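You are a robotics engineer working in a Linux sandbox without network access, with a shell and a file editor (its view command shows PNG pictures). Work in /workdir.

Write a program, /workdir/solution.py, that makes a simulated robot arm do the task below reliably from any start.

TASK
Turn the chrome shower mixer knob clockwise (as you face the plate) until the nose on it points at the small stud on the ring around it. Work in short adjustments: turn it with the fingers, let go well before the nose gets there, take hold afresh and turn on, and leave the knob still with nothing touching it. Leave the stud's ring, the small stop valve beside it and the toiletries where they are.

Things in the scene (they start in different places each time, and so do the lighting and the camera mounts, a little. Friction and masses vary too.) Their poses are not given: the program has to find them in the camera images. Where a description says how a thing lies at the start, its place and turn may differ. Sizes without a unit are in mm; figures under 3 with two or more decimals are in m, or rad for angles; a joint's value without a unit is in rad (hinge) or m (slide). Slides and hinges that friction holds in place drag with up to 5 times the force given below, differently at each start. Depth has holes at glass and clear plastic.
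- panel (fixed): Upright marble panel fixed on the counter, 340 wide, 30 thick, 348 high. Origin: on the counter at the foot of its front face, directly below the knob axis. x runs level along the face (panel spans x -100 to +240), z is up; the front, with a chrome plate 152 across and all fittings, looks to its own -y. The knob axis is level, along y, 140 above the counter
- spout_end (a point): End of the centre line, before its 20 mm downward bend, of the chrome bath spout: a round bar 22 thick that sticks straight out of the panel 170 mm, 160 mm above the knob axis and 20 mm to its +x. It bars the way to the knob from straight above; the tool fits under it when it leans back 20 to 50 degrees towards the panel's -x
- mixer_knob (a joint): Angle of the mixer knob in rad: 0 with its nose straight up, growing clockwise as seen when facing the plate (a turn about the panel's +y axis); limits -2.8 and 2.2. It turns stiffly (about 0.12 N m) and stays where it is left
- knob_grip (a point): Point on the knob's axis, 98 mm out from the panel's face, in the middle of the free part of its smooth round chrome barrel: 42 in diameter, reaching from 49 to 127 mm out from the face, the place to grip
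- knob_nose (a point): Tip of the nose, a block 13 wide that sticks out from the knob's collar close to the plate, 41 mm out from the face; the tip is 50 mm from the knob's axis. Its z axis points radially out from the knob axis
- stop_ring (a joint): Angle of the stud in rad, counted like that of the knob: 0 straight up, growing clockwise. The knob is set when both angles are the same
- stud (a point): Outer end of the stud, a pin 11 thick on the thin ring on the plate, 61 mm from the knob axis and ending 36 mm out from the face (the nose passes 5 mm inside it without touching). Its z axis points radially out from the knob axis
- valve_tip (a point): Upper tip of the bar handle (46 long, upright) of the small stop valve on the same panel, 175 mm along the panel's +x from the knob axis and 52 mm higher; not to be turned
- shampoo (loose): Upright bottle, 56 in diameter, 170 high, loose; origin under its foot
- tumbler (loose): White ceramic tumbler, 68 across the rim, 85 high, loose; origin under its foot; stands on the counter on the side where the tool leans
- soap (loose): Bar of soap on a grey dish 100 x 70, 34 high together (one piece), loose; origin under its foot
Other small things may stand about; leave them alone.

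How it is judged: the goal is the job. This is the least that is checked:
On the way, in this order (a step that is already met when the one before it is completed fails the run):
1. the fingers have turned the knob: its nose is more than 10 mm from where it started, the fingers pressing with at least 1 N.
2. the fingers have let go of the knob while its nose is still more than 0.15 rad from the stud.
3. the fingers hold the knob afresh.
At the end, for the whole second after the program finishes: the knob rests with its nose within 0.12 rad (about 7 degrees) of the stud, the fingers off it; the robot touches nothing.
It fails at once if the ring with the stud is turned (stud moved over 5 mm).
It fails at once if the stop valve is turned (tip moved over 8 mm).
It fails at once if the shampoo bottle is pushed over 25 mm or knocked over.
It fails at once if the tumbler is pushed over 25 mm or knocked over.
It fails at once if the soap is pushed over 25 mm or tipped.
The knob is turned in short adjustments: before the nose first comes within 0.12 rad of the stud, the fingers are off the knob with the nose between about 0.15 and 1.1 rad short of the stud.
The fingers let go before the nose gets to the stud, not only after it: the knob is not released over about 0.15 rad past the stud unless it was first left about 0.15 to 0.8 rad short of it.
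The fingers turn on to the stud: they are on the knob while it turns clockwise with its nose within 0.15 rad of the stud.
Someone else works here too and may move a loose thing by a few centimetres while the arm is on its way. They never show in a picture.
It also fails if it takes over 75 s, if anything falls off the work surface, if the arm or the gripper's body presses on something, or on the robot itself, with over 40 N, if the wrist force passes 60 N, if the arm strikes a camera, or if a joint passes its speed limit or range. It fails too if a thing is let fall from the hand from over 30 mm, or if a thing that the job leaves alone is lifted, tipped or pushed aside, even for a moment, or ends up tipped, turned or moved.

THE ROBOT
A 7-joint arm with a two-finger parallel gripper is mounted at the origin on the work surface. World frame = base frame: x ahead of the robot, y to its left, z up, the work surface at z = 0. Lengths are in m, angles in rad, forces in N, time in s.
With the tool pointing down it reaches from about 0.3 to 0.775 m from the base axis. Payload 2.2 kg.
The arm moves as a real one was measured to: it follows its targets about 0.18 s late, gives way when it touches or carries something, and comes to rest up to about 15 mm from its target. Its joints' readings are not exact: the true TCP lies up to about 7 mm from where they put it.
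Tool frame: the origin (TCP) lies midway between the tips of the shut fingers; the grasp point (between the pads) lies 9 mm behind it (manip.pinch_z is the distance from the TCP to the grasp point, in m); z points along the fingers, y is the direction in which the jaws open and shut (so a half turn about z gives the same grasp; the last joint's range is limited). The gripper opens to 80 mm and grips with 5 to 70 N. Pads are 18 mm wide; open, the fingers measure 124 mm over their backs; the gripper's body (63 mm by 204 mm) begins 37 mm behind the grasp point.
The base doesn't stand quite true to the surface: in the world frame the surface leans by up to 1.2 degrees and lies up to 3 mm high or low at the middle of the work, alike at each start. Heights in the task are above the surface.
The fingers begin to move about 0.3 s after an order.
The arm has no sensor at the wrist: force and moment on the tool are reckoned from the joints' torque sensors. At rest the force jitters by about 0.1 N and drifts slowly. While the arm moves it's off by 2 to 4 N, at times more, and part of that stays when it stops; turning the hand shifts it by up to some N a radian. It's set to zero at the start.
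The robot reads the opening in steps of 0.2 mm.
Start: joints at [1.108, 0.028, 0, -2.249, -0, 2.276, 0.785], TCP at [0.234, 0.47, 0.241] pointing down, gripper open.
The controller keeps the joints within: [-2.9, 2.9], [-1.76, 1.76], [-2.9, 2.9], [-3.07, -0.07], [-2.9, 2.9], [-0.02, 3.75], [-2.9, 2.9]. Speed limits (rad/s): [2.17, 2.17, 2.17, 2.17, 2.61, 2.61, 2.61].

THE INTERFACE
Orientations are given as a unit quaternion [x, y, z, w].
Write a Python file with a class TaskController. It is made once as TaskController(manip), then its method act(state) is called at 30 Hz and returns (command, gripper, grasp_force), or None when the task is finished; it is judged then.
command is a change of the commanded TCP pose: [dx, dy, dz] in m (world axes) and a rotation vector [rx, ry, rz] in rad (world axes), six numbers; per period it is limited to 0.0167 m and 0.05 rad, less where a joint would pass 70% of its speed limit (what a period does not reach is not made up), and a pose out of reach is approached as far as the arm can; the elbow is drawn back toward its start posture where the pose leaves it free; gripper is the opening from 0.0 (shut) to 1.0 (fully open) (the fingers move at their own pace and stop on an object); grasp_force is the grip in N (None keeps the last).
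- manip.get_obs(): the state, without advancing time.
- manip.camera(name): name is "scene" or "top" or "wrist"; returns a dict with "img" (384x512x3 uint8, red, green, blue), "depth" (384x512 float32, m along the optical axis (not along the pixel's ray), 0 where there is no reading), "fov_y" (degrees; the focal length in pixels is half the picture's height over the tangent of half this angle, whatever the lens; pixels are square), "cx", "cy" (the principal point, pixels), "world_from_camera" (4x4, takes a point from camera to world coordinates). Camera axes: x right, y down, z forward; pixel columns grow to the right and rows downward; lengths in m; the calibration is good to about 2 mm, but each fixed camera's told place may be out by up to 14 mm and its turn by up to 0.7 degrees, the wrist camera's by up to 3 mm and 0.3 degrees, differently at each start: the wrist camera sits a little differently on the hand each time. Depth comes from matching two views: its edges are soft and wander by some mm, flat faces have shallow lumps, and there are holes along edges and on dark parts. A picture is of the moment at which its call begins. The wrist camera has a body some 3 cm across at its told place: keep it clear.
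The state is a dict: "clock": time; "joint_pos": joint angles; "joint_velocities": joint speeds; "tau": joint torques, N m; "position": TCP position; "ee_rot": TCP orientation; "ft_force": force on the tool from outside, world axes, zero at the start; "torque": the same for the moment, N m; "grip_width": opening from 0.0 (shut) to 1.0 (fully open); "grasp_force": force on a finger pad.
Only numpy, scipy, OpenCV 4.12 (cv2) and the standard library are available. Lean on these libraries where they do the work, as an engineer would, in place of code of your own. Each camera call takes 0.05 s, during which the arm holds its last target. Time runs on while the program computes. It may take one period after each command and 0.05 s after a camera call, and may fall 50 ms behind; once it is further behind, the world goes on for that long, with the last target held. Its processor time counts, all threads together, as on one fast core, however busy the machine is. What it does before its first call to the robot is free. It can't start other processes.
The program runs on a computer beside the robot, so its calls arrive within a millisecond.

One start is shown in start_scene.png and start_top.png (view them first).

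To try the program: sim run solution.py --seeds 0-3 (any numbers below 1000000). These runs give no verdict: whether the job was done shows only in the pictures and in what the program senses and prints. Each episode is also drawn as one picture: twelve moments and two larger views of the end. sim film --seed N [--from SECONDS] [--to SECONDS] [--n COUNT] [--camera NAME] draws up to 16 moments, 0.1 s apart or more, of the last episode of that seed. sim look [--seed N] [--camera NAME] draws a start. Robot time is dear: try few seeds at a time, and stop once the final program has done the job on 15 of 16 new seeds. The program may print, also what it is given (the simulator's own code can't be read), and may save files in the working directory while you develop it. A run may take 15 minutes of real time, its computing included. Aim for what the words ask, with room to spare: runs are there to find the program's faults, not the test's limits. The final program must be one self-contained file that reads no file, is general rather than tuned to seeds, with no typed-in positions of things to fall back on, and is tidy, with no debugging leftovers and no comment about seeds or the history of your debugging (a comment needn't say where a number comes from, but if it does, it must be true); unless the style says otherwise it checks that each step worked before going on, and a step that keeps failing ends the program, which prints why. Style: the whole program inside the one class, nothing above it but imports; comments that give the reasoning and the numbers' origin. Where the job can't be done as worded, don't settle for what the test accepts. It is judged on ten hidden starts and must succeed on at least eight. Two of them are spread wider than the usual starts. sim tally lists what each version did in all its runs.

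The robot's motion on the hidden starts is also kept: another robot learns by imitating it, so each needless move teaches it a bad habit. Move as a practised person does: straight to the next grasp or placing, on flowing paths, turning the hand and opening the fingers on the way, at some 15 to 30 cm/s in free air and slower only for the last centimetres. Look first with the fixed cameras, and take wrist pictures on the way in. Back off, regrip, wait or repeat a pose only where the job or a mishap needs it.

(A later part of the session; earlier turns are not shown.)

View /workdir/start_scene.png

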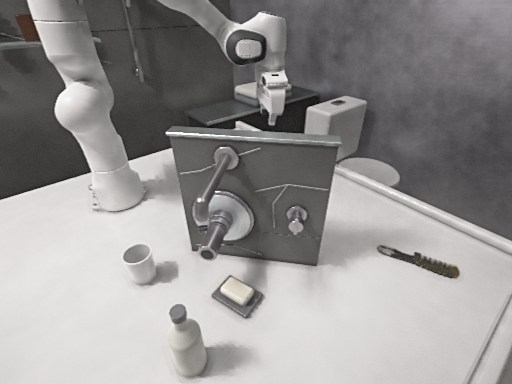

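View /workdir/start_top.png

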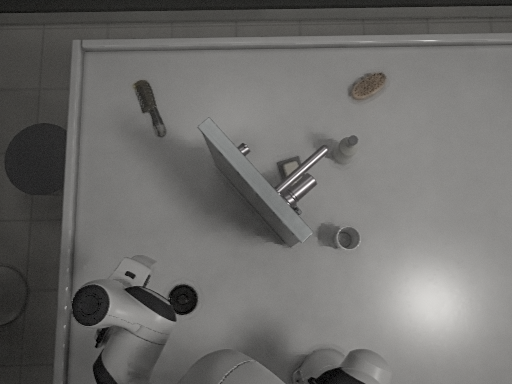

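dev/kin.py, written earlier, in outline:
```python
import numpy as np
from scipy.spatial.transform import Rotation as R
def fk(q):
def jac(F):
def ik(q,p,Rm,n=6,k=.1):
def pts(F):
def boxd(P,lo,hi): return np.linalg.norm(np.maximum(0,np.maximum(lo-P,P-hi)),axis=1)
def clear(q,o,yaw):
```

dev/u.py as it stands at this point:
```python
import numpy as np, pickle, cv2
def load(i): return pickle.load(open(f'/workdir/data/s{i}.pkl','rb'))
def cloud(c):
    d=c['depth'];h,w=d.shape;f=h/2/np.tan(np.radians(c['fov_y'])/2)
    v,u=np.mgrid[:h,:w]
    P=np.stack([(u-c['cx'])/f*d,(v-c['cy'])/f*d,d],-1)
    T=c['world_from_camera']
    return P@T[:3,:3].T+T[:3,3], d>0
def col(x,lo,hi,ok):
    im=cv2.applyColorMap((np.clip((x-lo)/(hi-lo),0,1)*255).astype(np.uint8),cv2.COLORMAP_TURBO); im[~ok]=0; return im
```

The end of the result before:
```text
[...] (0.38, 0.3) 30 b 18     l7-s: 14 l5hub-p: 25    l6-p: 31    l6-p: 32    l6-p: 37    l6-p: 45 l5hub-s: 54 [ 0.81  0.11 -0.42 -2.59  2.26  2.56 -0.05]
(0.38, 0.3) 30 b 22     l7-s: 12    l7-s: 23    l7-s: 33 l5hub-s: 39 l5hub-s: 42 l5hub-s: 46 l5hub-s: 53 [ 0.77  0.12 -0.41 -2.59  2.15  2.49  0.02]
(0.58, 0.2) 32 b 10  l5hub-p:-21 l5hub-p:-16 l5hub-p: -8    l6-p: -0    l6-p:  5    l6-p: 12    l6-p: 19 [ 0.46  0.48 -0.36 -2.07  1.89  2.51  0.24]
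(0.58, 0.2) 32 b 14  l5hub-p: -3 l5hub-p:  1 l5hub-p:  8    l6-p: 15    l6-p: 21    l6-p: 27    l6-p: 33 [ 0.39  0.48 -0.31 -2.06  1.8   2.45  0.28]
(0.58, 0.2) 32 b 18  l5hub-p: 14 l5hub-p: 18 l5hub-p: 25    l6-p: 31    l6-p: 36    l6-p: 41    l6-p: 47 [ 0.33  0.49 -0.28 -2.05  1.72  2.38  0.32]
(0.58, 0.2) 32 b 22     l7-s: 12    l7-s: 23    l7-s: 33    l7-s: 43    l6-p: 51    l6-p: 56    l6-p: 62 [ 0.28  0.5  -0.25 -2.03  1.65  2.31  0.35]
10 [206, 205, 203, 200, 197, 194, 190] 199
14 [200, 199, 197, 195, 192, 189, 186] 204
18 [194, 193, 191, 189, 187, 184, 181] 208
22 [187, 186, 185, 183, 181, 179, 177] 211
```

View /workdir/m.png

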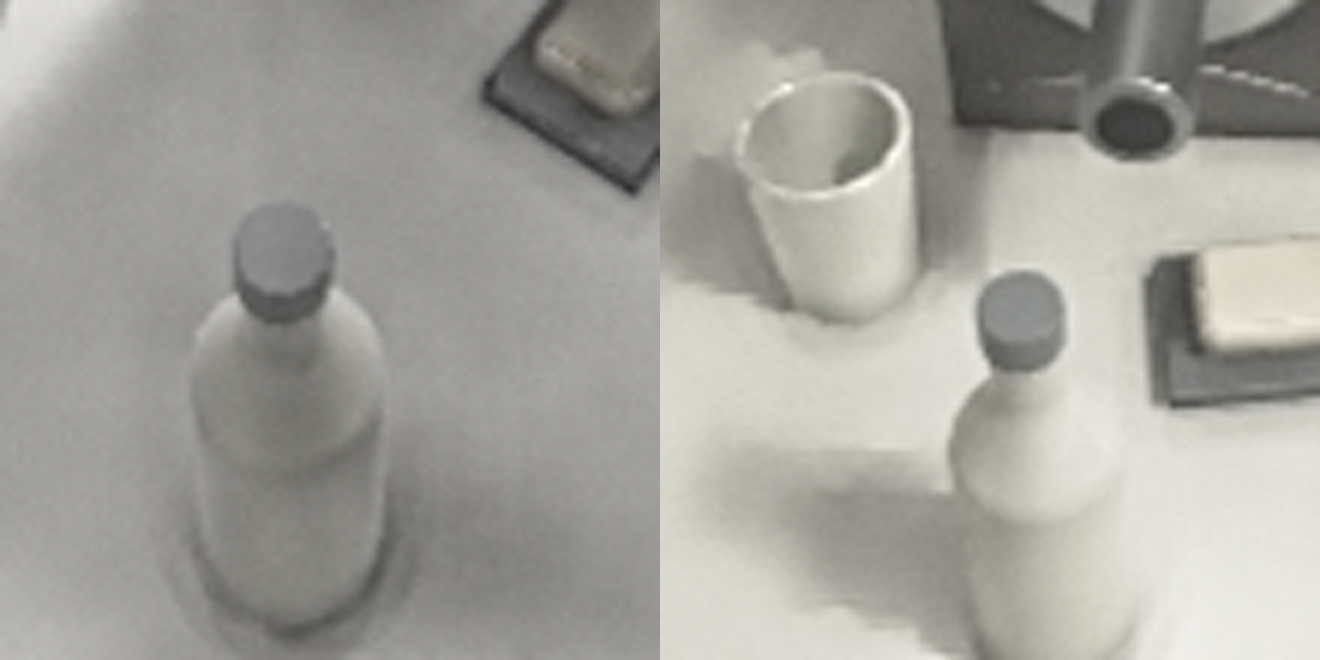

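```bash
cd /workdir/dev; cat > k4.py <<'E'
from kin import *
import kin,sys
from scipy.interpolate import BSpline
# conservative hand box surface points
g=np.array([[x,y,z] for x in(-1,0,1) for y in np.linspace(-.102,.102,15) for z in (-.046,-.075,-.104)]);g[:,0]*=np.where(abs(g[:,1])>.06,.022,.0315)
def handclear(q,o,yaw):
    F=fk(q)[7];Rp=R.from_euler('z',yaw).as_matrix();L=(g@F[:3,:3].T+F[:3,3]-np.r_[o,0])@Rp
    return {('box','spout'):min(boxd(L,np.array([.02,-.17,.3]),np.array([.02,0,.3])).min(),boxd(L,np.array([.02,-.17,.28]),np.array([.02,-.17,.3])).min())-.011,
     ('box','panel'):boxd(L,np.array([-.105,-.005,0]),np.array([.245,.035,.348])).min(),('box','low'):L[:,2].min()-.085}
G=np.array([0,-.104,.14]);d=np.radians
def on(s,a,b,lat=0): return np.r_[G-s*tool(d(a),d(b))[:,2]+lat*tool(d(a),d(b))[:,1],0,d(a),d(b)]
def path(o,yaw):
    Rp=R.from_euler('z',yaw).as_matrix();p0=(np.array([.2345,.47,.251])-np.r_[o,0])@Rp;psi=d(153.5)-yaw
    c2=np.array([-.11,.09,.44]);c1=p0+.3*(c2-p0);c1[1]=p0[1]-.3*max(0,p0[1]-.2);c1[2]=.36
    C=np.array([np.r_[p0,psi,0,0],np.r_[c1,.75*psi,0,0],np.r_[c2,.25*psi,d(12),d(10)],np.r_[-.17,-.18,.41,0,d(35),d(24)],on(.17,48,24,.03),on(.055,48,14,.012),on(0,48,14)])
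    n=len(C);return BSpline(np.r_[[0]*3,np.linspace(0,1,n-2),[1]*3],C,3),Rp
for o,yaw in [((.449,.232),39),((.519,.234),64),((.368,.281),55),((.553,.097),49),((.457,.157),60),((.4,.1),70),((.58,.28),70),((.34,.3),30),((.58,.2),32),((.34,.32),65),((.36,.1),35)]:
    yaw=d(yaw);S,Rp=path(o,yaw);q=Q0.copy();best={};Q=[];U=np.linspace(0,1,130);P=[]
    for u in U:
        c=S(u);Rt=Rp@R.from_euler('z',c[3]).as_matrix()@tool(c[4],c[5]);p=np.r_[o,0]+Rp@c[:3]+Rt[:,2]*.0088
        q=ik(q,p,Rt,3,.03);Q.append(q);P.append(p)
        cl=clear(q,o,yaw);cl.update(handclear(q,o,yaw))
        for k,v in cl.items():
            ph=0 if u<.6 else 1
            if (ph,k) not in best or v<best[ph,k][0]: best[ph,k]=(v,u)
    Q=np.array(Q);ds=np.linalg.norm(np.diff(P,axis=0),axis=1)
    print(o,round(np.degrees(yaw)),'L %.2f'%ds.sum(),'qd@.27',(abs(np.diff(Q,axis=0))/ds[:,None]*.27).max(0).round(1),'lim %.2f'%min((Q-LO).min(),(HI-Q).min()))
    for ph in (0,1): print('     ',[f'{k[1][0]}-{k[1][1]} {best[k][0]*1e3:.0f}@{best[k][1]:.2f}' for k in sorted([k for k in best if k[0]==ph],key=best.get)[:4]])
E
python3 k4.py
```

```text
(0.449, 0.232) 39 L 0.87 qd@.27 [0.6 0.9 0.9 0.6 1.7 0.6 1.3] lim 0.48
      ['f1-panel 60@0.26', 'f2-panel 76@0.32', 'box-panel 78@0.19', 'h1-panel 87@0.19']
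      ['box-low -0@1.00', 'box-spout 17@1.00', 'h1-spout 22@0.96', 'h2-spout 24@0.99']
(0.519, 0.234) 64 L 0.94 qd@.27 [0.9 0.9 0.6 0.6 0.9 0.8 0.6] lim 0.77
      ['f1-panel 57@0.27', 'f2-panel 76@0.31', 'box-panel 83@0.21', 'h1-panel 91@0.22']
      ['box-low -0@1.00', 'box-spout 17@1.00', 'h1-spout 22@0.96', 'h2-spout 24@0.99']
(0.368, 0.281) 55 L 0.84 qd@.27 [0.5 0.7 0.8 0.5 1.4 0.6 1.1] lim 0.48
      ['f1-panel 49@0.24', 'box-panel 59@0.10', 'h1-panel 67@0.08', 'f2-panel 75@0.30']
      ['box-low -0@1.00', 'box-spout 17@1.00', 'h1-spout 22@0.96', 'h2-spout 24@0.99']
(0.553, 0.097) 49 L 1.04 qd@.27 [1.1 1.  0.7 0.6 1.  0.7 0.6] lim 0.71
      ['f1-panel 60@0.29', 'f2-panel 77@0.33', 'box-panel 88@0.26', 'h1-panel 96@0.25']
      ['box-low -0@1.00', 'box-spout 17@1.00', 'h1-spout 22@0.96', 'h2-spout 24@0.99']
(0.457, 0.157) 60 L 0.97 qd@.27 [1.  1.1 0.7 0.5 1.1 0.7 0.9] lim 0.64
      ['f1-panel 52@0.27', 'f2-panel 76@0.31', 'box-panel 77@0.22', 'h1-panel 85@0.22']
      ['box-low -0@1.00', 'box-spout 17@1.00', 'h1-spout 22@0.96', 'h2-spout 24@0.99']
(0.4, 0.1) 70 L 1.02 qd@.27 [1.3 1.5 0.9 0.7 1.2 0.8 1. ] lim 0.53
      ['f1-panel 47@0.27', 'box-panel 75@0.21', 'f2-panel 76@0.31', 'h1-panel 80@0.23']
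      ['box-low -0@1.00', 'box-spout 17@1.00', 'h1-spout 22@0.96', 'h2-spout 24@0.99']
(0.58, 0.28) 70 L 0.95 qd@.27 [1.  0.8 0.7 0.8 0.7 0.8 0.5] lim 0.82
      ['f1-panel 61@0.28', 'f2-panel 76@0.32', 'box-panel 88@0.24', 'h1-panel 97@0.26']
      ['box-low -0@1.00', 'box-spout 17@1.00', 'h1-spout 22@0.96', 'h2-spout 24@0.99']
(0.34, 0.3) 30 L 0.79 qd@.27 [5.9 2.9 5.2 0.8 5.3 5.2 3.5] lim 0.00
      ['f1-panel 48@0.22', 'box-panel 50@0.08', 'h1-panel 55@0.08', 'h2-panel 67@0.05']
      ['box-low -10@1.00', 'l5hub-panel 22@1.00', 'box-spout 22@0.88', 'h1-spout 29@0.92']
(0.58, 0.2) 32 L 0.93 qd@.27 [0.4 0.7 0.6 0.7 1.2 0.5 1.2] lim 0.81
      ['f1-panel 74@0.28', 'f2-panel 77@0.33', 'box-panel 96@0.25', 'h1-panel 105@0.27']
      ['box-low -0@1.00', 'box-spout 17@1.00', 'h1-spout 22@0.96', 'h2-spout 24@0.99']
(0.34, 0.32) 65 L 0.82 qd@.27 [0.4 0.7 0.7 0.5 1.2 0.6 1.1] lim 0.55
      ['box-panel 14@0.05', 'h1-panel 17@0.04', 'h2-panel 24@0.02', 'l7g-panel 41@0.00']
      ['box-low -0@1.00', 'box-spout 17@1.00', 'h1-spout 22@0.96', 'h2-spout 24@0.99']
(0.36, 0.1) 35 L 0.96 qd@.27 [1.7 2.3 2.2 0.5 2.6 1.6 1.5] lim 0.25
      ['f1-panel 53@0.27', 'box-panel 76@0.22', 'f2-panel 77@0.32', 'h1-panel 83@0.22']
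      ['box-low -0@1.00', 'box-spout 17@1.00', 'h1-spout 22@0.96', 'h2-spout 24@0.99']
```

```bash
cd /workdir/dev; cat > e1.py <<'E'
import numpy as np, cv2, pickle
from scipy import ndimage
from scipy.interpolate import BSpline
from scipy.spatial.transform import Rotation as R
d=np.radians
class TaskController:
    def __init__(s, manip):
        s.m=manip; s.g=s.job(); s.log=[]; s.pics=[]
    def act(s, st):
        s.st=st
        try: return next(s.g)
        except StopIteration:
            h='%.3f'%s.o[0]
            pickle.dump(dict(log=s.log,pics=s.pics,o=s.o,Rp=s.Rp),open(f'/workdir/data/e1_{h}.pkl','wb')); print(h)
            return None
    def cloud(s,c):
        z=c['depth'];h,w=z.shape;f=h/2/np.tan(np.radians(c['fov_y'])/2)
        v,u=np.mgrid[:h,:w];T=c['world_from_camera']
        return np.stack([(u-c['cx'])/f*z,(v-c['cy'])/f*z,z],-1)@T[:3,:3].T+T[:3,3], z>0
    def tool(s,psi,a,b):
        back=np.array([-np.sin(a)*np.cos(b),-np.sin(b),np.cos(a)*np.cos(b)]);y=-np.array([np.cos(a),0,np.sin(a)]);z=-back
        return R.from_euler('z',psi).as_matrix()@np.c_[np.cross(y,z),y,z]
    def step(s,c):
        Rt=s.Rp@s.tool(*c[3:]);p=s.o+s.Rp@c[:3]+Rt[:,2]*.0088
        cmd=np.r_[p-s.p,R.from_matrix(Rt@s.R.T).as_rotvec()];s.p,s.R=p,Rt
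        s.log.append((dict(s.st),p,Rt))
        return cmd,1.0,None
    def job(s):
        P,ok=s.cloud(s.m.camera('top'))
        lab,n=ndimage.label(ok&(abs(P[...,2]-0.348)<0.025)&(P[...,0]>0.15))
        for k in range(1,n+1):
            Q=P[lab==k]
            if len(Q)<300: continue
            r=cv2.minAreaRect(Q[:,:2].astype(np.float32))
            if abs(max(r[1])-.35)<.04: best=Q; rr=r
        x=np.linalg.svd(best[:,:2]-best[:,:2].mean(0),full_matrices=False)[2][0];x*=np.sign(x.sum());y=np.array([-x[1],x[0]])
        s.o=np.r_[np.array(rr[0])-.07*x-.015*y,0];yaw=np.arctan2(x[1],x[0]);s.Rp=R.from_euler('z',yaw).as_matrix()
        s.p=s.st['position'];s.R=R.from_quat(s.st['ee_rot']).as_matrix()
        G=np.array([0,-.104,.14])
        on=lambda r,a,b,lat=0: np.r_[G+s.tool(0,d(a),d(b))@[0,lat,-r],0,d(a),d(b)]
        p0=(s.p-.0088*s.R[:,2]-s.o)@s.Rp;psi=np.arctan2(s.R[1,0],s.R[0,0])+np.pi/2-yaw
        c2=np.array([-.11,.09,.44]);c1=p0+.3*(c2-p0);c1[1]=p0[1]-.3*max(0,p0[1]-.2);c1[2]=.36
        C=np.array([np.r_[p0,psi,0,0],np.r_[c1,.75*psi,0,0],np.r_[c2,.25*psi,d(12),d(10)],np.r_[-.17,-.18,.41,0,d(35),d(24)],on(.17,45,24,.03),on(.055,45,14,.012),on(0,45,14)])
        S=BSpline(np.r_[[0]*3,np.linspace(0,1,5),[1]*3],C,3);U=S(np.linspace(0,1,400))
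        L=np.r_[0,np.cumsum(np.linalg.norm(np.diff(U[:,:3],axis=0),axis=1))]
        l=0;v=0;end=L[-1]-.11;marks=[.30,.25,.21,.18,.15,.125]
        while l<end:
            v=min(v+.5/30,.26,np.sqrt(2*.25*(end-l))+.01);l=min(end,l+v/30)
            c=np.array([np.interp(l,L,U[:,i]) for i in range(6)])
            yield s.step(c)
            if marks and L[-1]-l<marks[0]:
                marks.pop(0);s.pics.append((s.m.get_obs(),s.m.camera('wrist')))
        for i in range(25): yield s.step(c)
        s.pics.append((s.m.get_obs(),s.m.camera('wrist')))
        s.pics.append((s.m.get_obs(),s.m.camera('top')));s.pics.append((s.m.get_obs(),s.m.camera('scene')))
E
cd ..; sim run dev/e1.py --seeds 0-3; ls pics data
```

```text
seed 0: ran (6.2 s)
  peaks (forces smoothed over 0.04 s; joint_speed as a share of its limit): {'wrist_N': 1.34, 'joint_speed': 0.36}
  printed:
    0.451
seed 1: ran (6.43 s)
  peaks (forces smoothed over 0.04 s; joint_speed as a share of its limit): {'wrist_N': 1.17, 'joint_speed': 0.35}
  printed:
    0.522
seed 2: ran (6.37 s)
  peaks (forces smoothed over 0.04 s; joint_speed as a share of its limit): {'wrist_N': 1.27, 'joint_speed': 0.33}
  printed:
    0.474
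seed 3: ran (6.07 s)
  peaks (forces smoothed over 0.04 s; joint_speed as a share of its limit): {'wrist_N': 1.28, 'joint_speed': 0.33}
  printed:
    0.370
seed 0 drawn, picture: /workdir/pics/film_18_0.png
seed 1 drawn, picture: /workdir/pics/film_18_1.png
seed 2 drawn, picture: /workdir/pics/film_18_2.png
seed 3 drawn, picture: /workdir/pics/film_18_3.png
4 run
data:
e1_0.370.pkl
e1_0.451.pkl
e1_0.474.pkl
e1_0.522.pkl
s0.pkl
s1.pkl
s10.pkl
s11.pkl
s2.pkl
s3.pkl
s4.pkl
s5.pkl
s6.pkl
s7.pkl
s8.pkl
s9.pkl

pics:
film_18_0.png
film_18_1.png
film_18_2.png
film_18_3.png
look_1.png
look_2.png
look_3.png
look_4.png
look_5.png
look_6.png
look_7.png
look_8.png
```

View /workdir/pics/film_18_0.png

```bash
cd /workdir/dev; cat > v1.py <<'E'
from u import *
from scipy.spatial.transform import Rotation as R
rows=[]
for h in ('0.451','0.522','0.474','0.370'):
    D=pickle.load(open(f'../data/e1_{h}.pkl','rb'))
    rows.append(np.hstack([D['pics'][i][1]['img'][...,::-1] for i in (0,2,4,6)]))
    lg=D['log'];t=np.array([l[0]['clock'] for l in lg]);P=np.array([l[0]['position'] for l in lg]);C=np.array([l[1] for l in lg])
    print(h,t[:3])
    for i in range(0,len(t),12):
        cd=np.array([np.interp(t[i]-.18,t,C[:,k]) for k in range(3)]);j=max(0,np.searchsorted(t,t[i]-.18)-1)
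        print(' %.2f'%t[i],((P[i]-cd)*1e3).round(1),np.degrees(R.from_matrix(R.from_quat(lg[i][0]['ee_rot']).as_matrix()@lg[j][2].T).as_rotvec()).round(1),lg[i][0]['joint_pos'].round(2),lg[i][0]['ft_force'].round(1))
cv2.imwrite('../m.png',np.vstack(rows))
E
python3 v1.py
```

View /workdir/m.png

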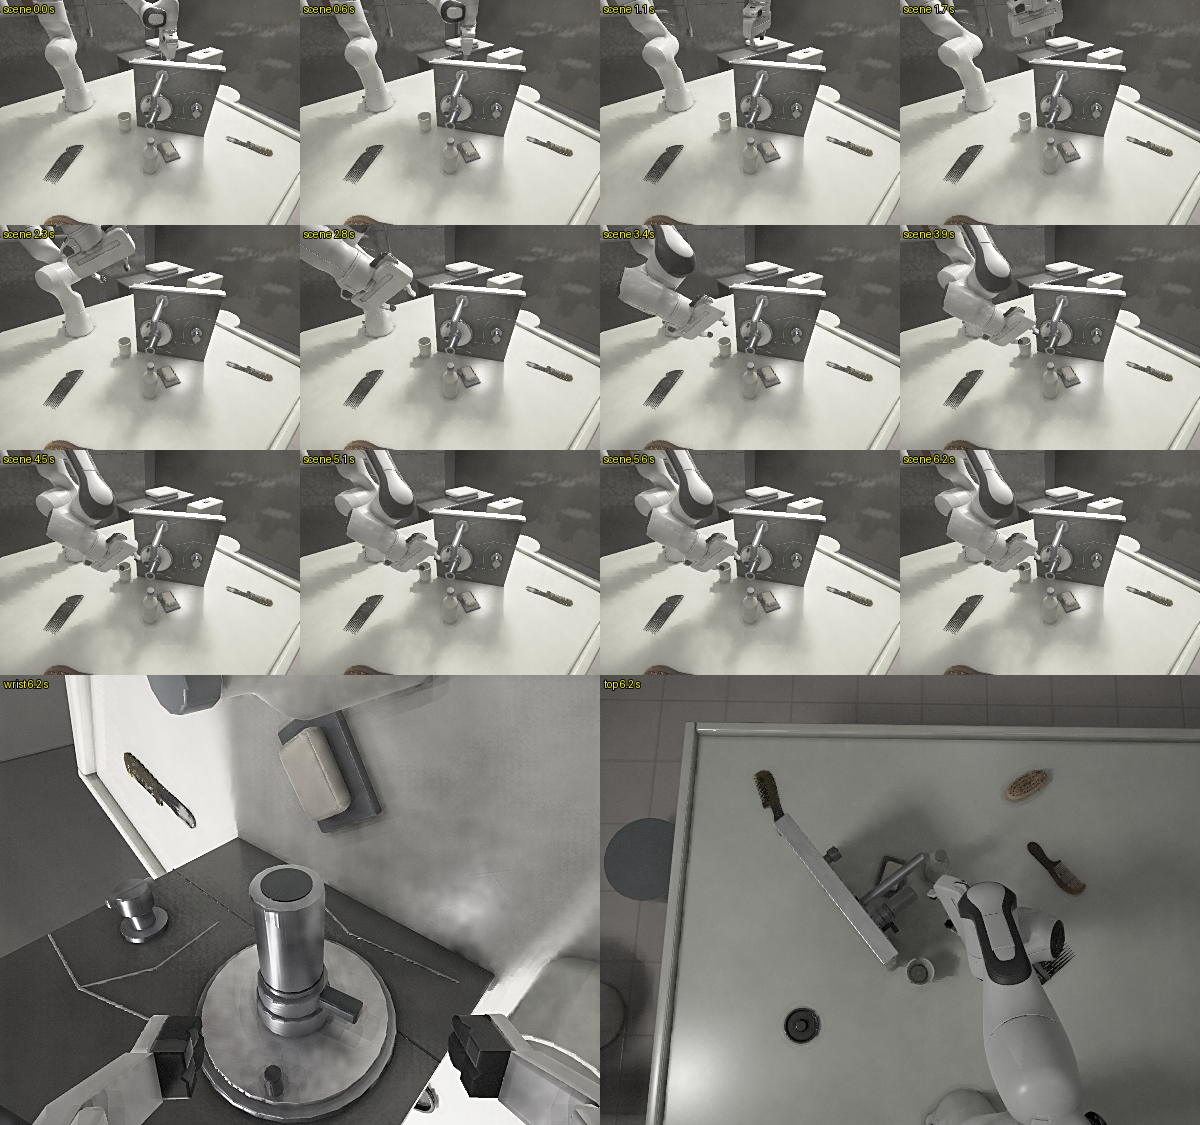

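```text
0.451 [0.     0.0833 0.1167]
 0.00 [-0.   0.2 -0.5] [ 0.1 -0.   0.1] [ 1.11  0.03  0.   -2.25 -0.    2.28  0.79] [0. 0. 0.]
 0.45 [  1.1   4.1 -10.7] [-0.1 -0.   0.6] [ 1.11  0.01 -0.   -2.25 -0.    2.26  0.84] [-1.3 -0.  -2.9]
 0.85 [  6.7  10.9 -10.1] [-0.7 -0.9  2.3] [ 1.06 -0.16 -0.03 -2.25  0.01  2.08  1.12] [ 3.8 -0.5 -0.9]
 1.25 [12.4 11.9  0.1] [-1.1 -1.1  2.3] [ 0.94 -0.35 -0.11 -2.28  0.08  1.92  1.38] [ 4.4 -4.2  0.4]
 1.65 [13.6  7.4  0.7] [-1.8 -1.   1.9] [ 0.79 -0.52 -0.22 -2.36  0.14  1.88  1.51] [ 7.7 -3.9 -4.1]
 2.05 [7.3 2.2 1.7] [-2.6  0.5  0.7] [ 0.64 -0.61 -0.36 -2.42  0.2   1.9   1.52] [ 6.5 -8.7 -1.9]
 2.45 [-1.7  2.4  7.1] [-1.9  1.2 -0.3] [ 0.53 -0.61 -0.55 -2.46  0.3   1.99  1.39] [ 4.8 -8.7 -1.1]
 2.95 [-6.2 -3.2 17.5] [-1.   2.3 -0.1] [ 0.57 -0.44 -0.77 -2.52  0.58  2.19  1.02] [  5.2 -10.5   0.6]
 3.50 [-2.2 -1.4  9.4] [0.6 1.9 0. ] [ 0.72 -0.19 -0.84 -2.56  1.03  2.35  0.63] [ 4.3 -8.8 -0.9]
 3.95 [-6.4  0.8  1. ] [0.4 1.9 0.2] [ 0.73 -0.06 -0.76 -2.56  1.28  2.39  0.47] [  3.6 -10.6  -0.7]
 4.35 [-5.9  1.4 -1.9] [-0.1  1.8  0.3] [ 0.66 -0.04 -0.67 -2.56  1.31  2.4   0.45] [  4.8 -10.8  -3.2]
0.522 [0.     0.0833 0.1167]
 0.00 [-0.1  0.3 -0.5] [ 0.1 -0.   0.1] [ 1.11  0.03  0.   -2.25  0.    2.28  0.79] [0. 0. 0.]
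 0.45 [ 1.   5.9 -9.5] [-0.1  0.   0.6] [ 1.1   0.01 -0.01 -2.25  0.    2.26  0.81] [ 0.1  3.  -0.2]
 0.85 [ 7.6 13.6 -7.1] [-0.7 -0.6  1.7] [ 1.05 -0.14 -0.05 -2.25  0.    2.09  0.95] [-1.1  0.2  0.8]
 1.25 [ 9.   8.1 -1.7] [-1.  -1.1  1.7] [ 0.94 -0.29 -0.14 -2.25  0.03  1.92  1.06] [-2.   0.3  0.7]
 1.65 [ 2.2  1.6 -7.7] [-1.2 -1.2  1.4] [ 0.8  -0.34 -0.25 -2.23  0.09  1.84  1.08] [-3.8 -0.3 -0.9]
 2.05 [-10.2  -0.5  -2. ] [-1.1 -1.2 -0.7] [ 0.67 -0.31 -0.38 -2.15  0.2   1.77  1.07] [-4.1 -0.6 -2.1]
 2.45 [-16.    1.7  -0.4] [-1.2 -0.4 -1.5] [ 0.54 -0.12 -0.5  -1.98  0.4   1.69  0.95] [-5.1  0.3 -2.6]
 2.90 [-16.3   1.3   6.4] [-2.4  0.5 -1.5] [ 0.31  0.2  -0.51 -1.76  0.71  1.6   0.76] [-7.4  0.2 -3.5]
 3.40 [-2.2 -5.2  7.6] [-2.3  2.1  0.1] [ 0.17  0.41 -0.37 -1.72  0.87  1.69  0.6 ] [-6.7 -1.8 -2.2]
 3.95 [ 3.6 -2.   2.8] [-1.7  1.8  0.5] [ 0.13  0.44 -0.22 -1.83  0.96  1.9   0.52] [-6.  -0.1 -3.2]
 4.35 [2.7 0.3 0.4] [-1.5  1.7  0.4] [ 0.09  0.44 -0.14 -1.87  0.98  1.99  0.5 ] [-9.   1.2 -4.9]
 4.75 [5.  0.2 0.7] [-0.6  1.4 -0.3] [ 0.03  0.44 -0.07 -1.87  0.98  2.01  0.5 ] [-7.6  0.3 -4.2]
0.474 [0.     0.0833 0.1167]
 0.00 [-0.   0.3 -0.5] [ 0.1 -0.   0.1] [ 1.11  0.03  0.   -2.25 -0.    2.28  0.79] [0. 0. 0.]
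 0.45 [ 1.3  5.4 -9.9] [-0.1  0.   0.6] [ 1.11  0.01 -0.01 -2.25  0.    2.26  0.83] [-0.6  1.2 -0.7]
 0.85 [ 9.2 14.9 -6.7] [-0.8 -0.8  2.1] [ 1.05 -0.15 -0.04 -2.25  0.    2.08  1.06] [-1.8  1.2 -0.1]
 1.25 [12.2 11.3 -0.2] [-1.2 -1.   2.1] [ 0.94 -0.35 -0.11 -2.3   0.05  1.92  1.27] [-0.1 -0.4 -0.2]
 1.65 [12.3  6.7  0.1] [-1.7 -1.   1.8] [ 0.79 -0.49 -0.22 -2.35  0.1   1.85  1.38] [-2.  -1.4 -0. ]
 2.05 [ 8.6  2.7 -0.3] [-2.2 -0.4  0.8] [ 0.63 -0.55 -0.36 -2.36  0.16  1.84  1.4 ] [-2.6 -3.7 -0.9]
 2.45 [-6.9  3.4  2.4] [-1.7  0.8 -0.4] [ 0.51 -0.54 -0.53 -2.36  0.26  1.88  1.32] [-2.9 -0.4 -1.4]
 2.90 [-15.6   5.8  10.5] [-1.2  2.2 -0.1] [ 0.48 -0.36 -0.74 -2.36  0.52  1.98  1.02] [-3.  -0.7 -2.1]
 3.45 [-1.9 -3.   9.9] [-0.2  2.2 -0. ] [ 0.48 -0.07 -0.76 -2.38  0.92  2.08  0.64] [-3.1 -0.3 -2.3]
 3.95 [ 0.9 -0.3  5.4] [-0.2  2.   0.5] [ 0.46  0.06 -0.64 -2.4   1.16  2.2   0.48] [-3.4 -1.8 -1.3]
 4.35 [1.9 1.8 0.7] [-0.4  1.8  0.4] [ 0.39  0.09 -0.53 -2.41  1.22  2.24  0.44] [-1.1 -1.2 -0.3]
 4.75 [ 2.1 -0.  -0.5] [-0.3  1.8  0.2] [ 0.31  0.09 -0.45 -2.41  1.22  2.25  0.44] [-0.7 -0.1  0.7]
0.370 [0.     0.0833 0.1167]
 0.00 [ 0.1  0.2 -0.5] [ 0.1 -0.   0.1] [ 1.11  0.03  0.   -2.25  0.    2.28  0.79] [0. 0. 0.]
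 0.45 [  2.8   5.2 -10.1] [-0.1  0.   0.6] [ 1.11  0.01 -0.   -2.25  0.    2.26  0.83] [-1.   0.  -3.6]
 0.85 [10.3 17.1 -6.9] [-0.8 -0.7  2.1] [ 1.08 -0.17 -0.01 -2.26  0.01  2.06  1.1 ] [-1.1 -0.9 -3.9]
 1.25 [12.8 14.2  1.2] [-1.2 -1.1  2.3] [ 0.99 -0.43 -0.08 -2.34  0.09  1.89  1.36] [-2.  -1.2 -3.4]
 1.65 [12.8  7.7  2. ] [-1.9 -1.1  1.8] [ 0.84 -0.63 -0.21 -2.43  0.15  1.83  1.46] [-1.  -1.1 -3.5]
 2.05 [3.3 2.4 2.8] [-2.8  0.4 -0.1] [ 0.69 -0.69 -0.39 -2.47  0.2   1.84  1.43] [-0.5 -3.8 -4.1]
 2.50 [-8.1  1.  11.5] [-1.8  0.9 -0.2] [ 0.63 -0.59 -0.64 -2.47  0.36  1.96  1.18] [ 0.6 -2.6 -1.7]
 3.00 [-3.1 -4.2 13.9] [-1.1  2.  -0.1] [ 0.71 -0.35 -0.79 -2.53  0.67  2.14  0.81] [-0.8 -4.4 -3.7]
 3.50 [ 0.3 -3.2  7.1] [-0.1  1.7 -0.1] [ 0.79 -0.16 -0.78 -2.57  1.    2.27  0.54] [ 1.1 -5.4 -3. ]
 3.95 [0.3 1.5 2.1] [-0.4  1.7  0.4] [ 0.78 -0.07 -0.69 -2.57  1.18  2.32  0.43] [ 0.3 -1.2 -3. ]
 4.35 [1.2 0.  0.8] [-0.7  1.5  0.2] [ 0.7  -0.07 -0.61 -2.57  1.19  2.32  0.42] [-1.8 -2.9 -2.4]
```

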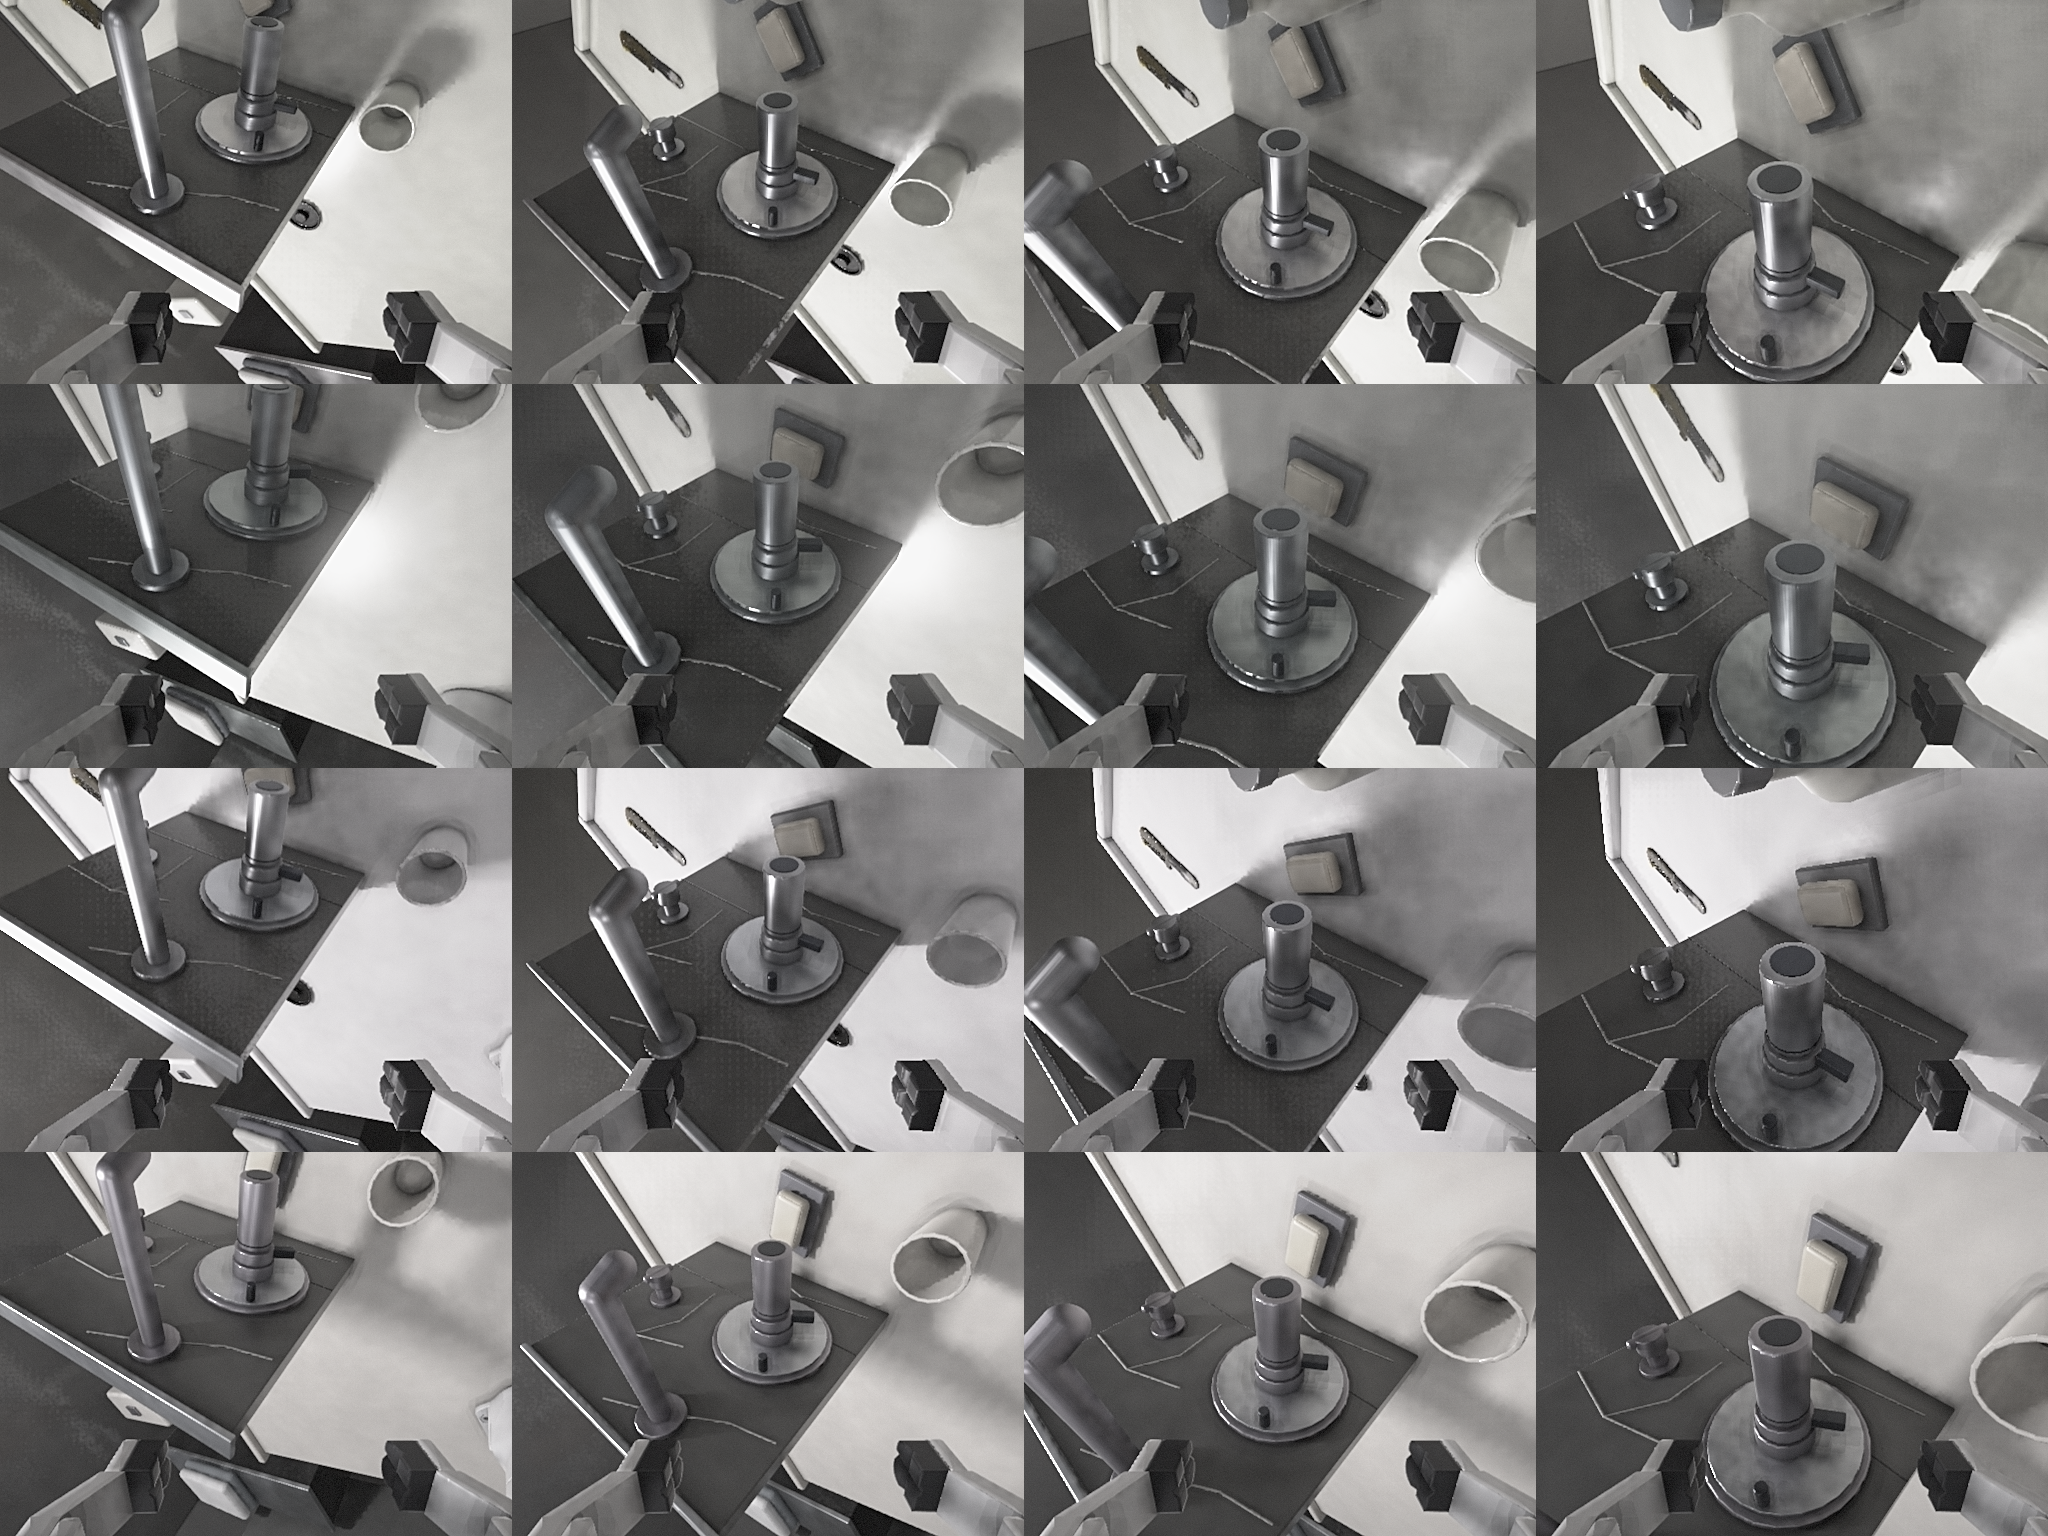

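```bash
cd /workdir/dev; cat > v2.py <<'E'
from u import *
from scipy.spatial.transform import Rotation as R
from scipy.optimize import least_squares
def refine(P,o,Rp):
    for it,gate in enumerate((.03,.012,.005)):
        L=(P-o)@Rp;r=np.hypot(L[:,0],L[:,2])
        f=(abs(L[:,1])<gate)&(r>.095)&(L[:,0]>-.075)&(L[:,0]<.21)&(L[:,2]>-.11)&(L[:,2]<.12)
        co=np.linalg.lstsq(np.c_[L[f][:,[0,2]],np.ones(f.sum())],L[f,1],rcond=None)[0]
        res=np.std(L[f,1]-np.c_[L[f][:,[0,2]],np.ones(f.sum())]@co)
        o=o+Rp[:,1]*co[2];Rp=Rp@R.from_rotvec([-co[1],0,co[0]]).as_matrix()
        L=(P-o)@Rp;r=np.hypot(L[:,0],L[:,2])
        b=(L[:,1]<-.06)&(L[:,1]>-.118)&(r<.021+gate)
        s=least_squares(lambda c:np.hypot(*(L[b][:,[0,2]]-c).T)-.021,[0,0],loss='soft_l1',f_scale=.001)
        o=o+Rp@[s.x[0],0,s.x[1]]
    return o,Rp,res,np.std(s.fun),b.sum()
def proj(c,P):
    T=c['world_from_camera'];q=(P-T[:3,3])@T[:3,:3];f=192/np.tan(np.radians(c['fov_y'])/2)
    return q[...,:2]/q[...,2:]*f+[c['cx'],c['cy']]
if __name__=='__main__':
  rows=[]
  for h in ('0.451','0.522','0.474','0.370'):
    D=pickle.load(open(f'../data/e1_{h}.pkl','rb'));o0=D['o']+[0,0,.14];row=[]
    for i in range(7):
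        c=D['pics'][i][1];P,ok=cloud(c);o,Rp,r1,r2,n=refine(P[ok],o0,D['Rp'])
        print(h,i,((o-o0)@D['Rp']*1e3).round(1),np.degrees(R.from_matrix(D['Rp'].T@Rp).as_rotvec()).round(2),round(r1*1e3,2),round(r2*1e3,2),n)
        if i in(3,6):
            u,v=proj(c,o-Rp[:,1]*.04).astype(int);L=(P-o)@Rp;w=90 if i==3 else 110;v=min(v,384-w)
            im=cv2.resize(c['img'][v-w:v+w,u-w:u+w,::-1],(500,500),interpolation=cv2.INTER_CUBIC)
            t=np.linspace(0,6.28,40)
            for rr,y in((.076,-.008),(.021,-.127),(.061,-.036)):
                for p in (proj(c,o+np.c_[rr*np.sin(t),t*0+y,rr*np.cos(t)]@Rp.T)-[u-w,v-w]+.5)*250/w-.5: cv2.circle(im,tuple(p.round().astype(int)),1,(0,0,255),-1)
            row+=[im,cv2.resize(col(-L[...,1],-.005,.06,ok)[v-w:v+w,u-w:u+w],(500,500),interpolation=cv2.INTER_NEAREST)]
    rows.append(np.hstack(row))
  cv2.imwrite('../m.png',np.vstack(rows))
E
python3 v2.py
```

View /workdir/m.png

```text
0.451 0 [-5.9 -4.6 -1.1] [-1.51  0.   -0.45] 0.79 0.91 1917
0.451 1 [-6.8 -3.1 -2.2] [-1.38  0.   -0.4 ] 1.0 0.88 1612
0.451 2 [-7.7 -1.7 -2.7] [-1.41  0.   -0.2 ] 0.96 0.83 1697
0.451 3 [-8.3 -0.5 -2.8] [-1.39  0.   -0.08] 0.96 0.86 1825
0.451 4 [-8.6  0.6 -2.7] [-1.32  0.    0.02] 0.93 0.72 2126
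0.451 5 [-8.6  1.6 -2.2] [-1.27  0.    0.08] 0.92 0.61 2544
0.451 6 [-8.5  2.3 -1.7] [-1.27  0.    0.17] 0.92 0.55 3202
0.522 0 [-18.  -21.5  -1.4] [-1.41 -0.   -0.78] 0.78 0.93 2284
0.522 1 [-17.6 -19.9  -1.8] [-1.23  0.   -0.77] 0.97 0.85 2002
0.522 2 [-16.9 -19.   -1.7] [-1.23  0.   -0.6 ] 0.89 0.72 2073
0.522 3 [-16.4 -18.4  -1.2] [-1.19  0.   -0.56] 0.9 0.7 2216
0.522 4 [-16.  -18.   -0.6] [-1.24  0.   -0.48] 0.87 0.7 2552
0.522 5 [-15.7 -17.8  -0.3] [-1.27  0.   -0.43] 0.88 0.58 2928
0.522 6 [-15.1 -17.7   0.4] [-1.28  0.   -0.33] 0.93 0.57 3752
0.474 0 [-11.5  -1.5  -5.8] [-1.63  0.   -0.81] 0.83 0.84 1987
0.474 1 [-12.3   0.5  -6.2] [-1.46  0.01 -0.75] 1.04 0.9 1728
0.474 2 [-13.    2.2  -6.2] [-1.38  0.01 -0.59] 1.03 0.73 1735
0.474 3 [-12.8   3.3  -5.5] [-1.38  0.   -0.46] 0.92 0.77 1789
0.474 4 [-12.3   4.3  -4.6] [-1.33  0.   -0.36] 0.9 0.71 2070
0.474 5 [-11.9   4.9  -3.7] [-1.24  0.   -0.33] 0.92 0.59 2414
0.474 6 [-11.5   5.1  -2.6] [-1.21  0.   -0.23] 0.92 0.53 3027
0.370 0 [ 2.8 -3.8 -4.9] [-1.49  0.   -0.85] 0.85 0.96 1798
0.370 1 [ 1.6 -1.8 -6.2] [-1.46  0.01 -0.78] 1.07 0.86 1583
0.370 2 [ 0.8 -0.4 -5.9] [-1.37  0.   -0.65] 1.02 0.77 1619
0.370 3 [ 0.9  0.5 -5.6] [-1.4   0.   -0.41] 0.93 0.76 1762
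0.370 4 [ 0.8  1.6 -5.1] [-1.3   0.   -0.39] 0.96 0.74 2045
0.370 5 [ 0.9  2.4 -4.5] [-1.29  0.   -0.31] 0.95 0.68 2344
0.370 6 [ 1.2  3.  -3.4] [-1.23  0.   -0.24] 0.95 0.56 2937
```

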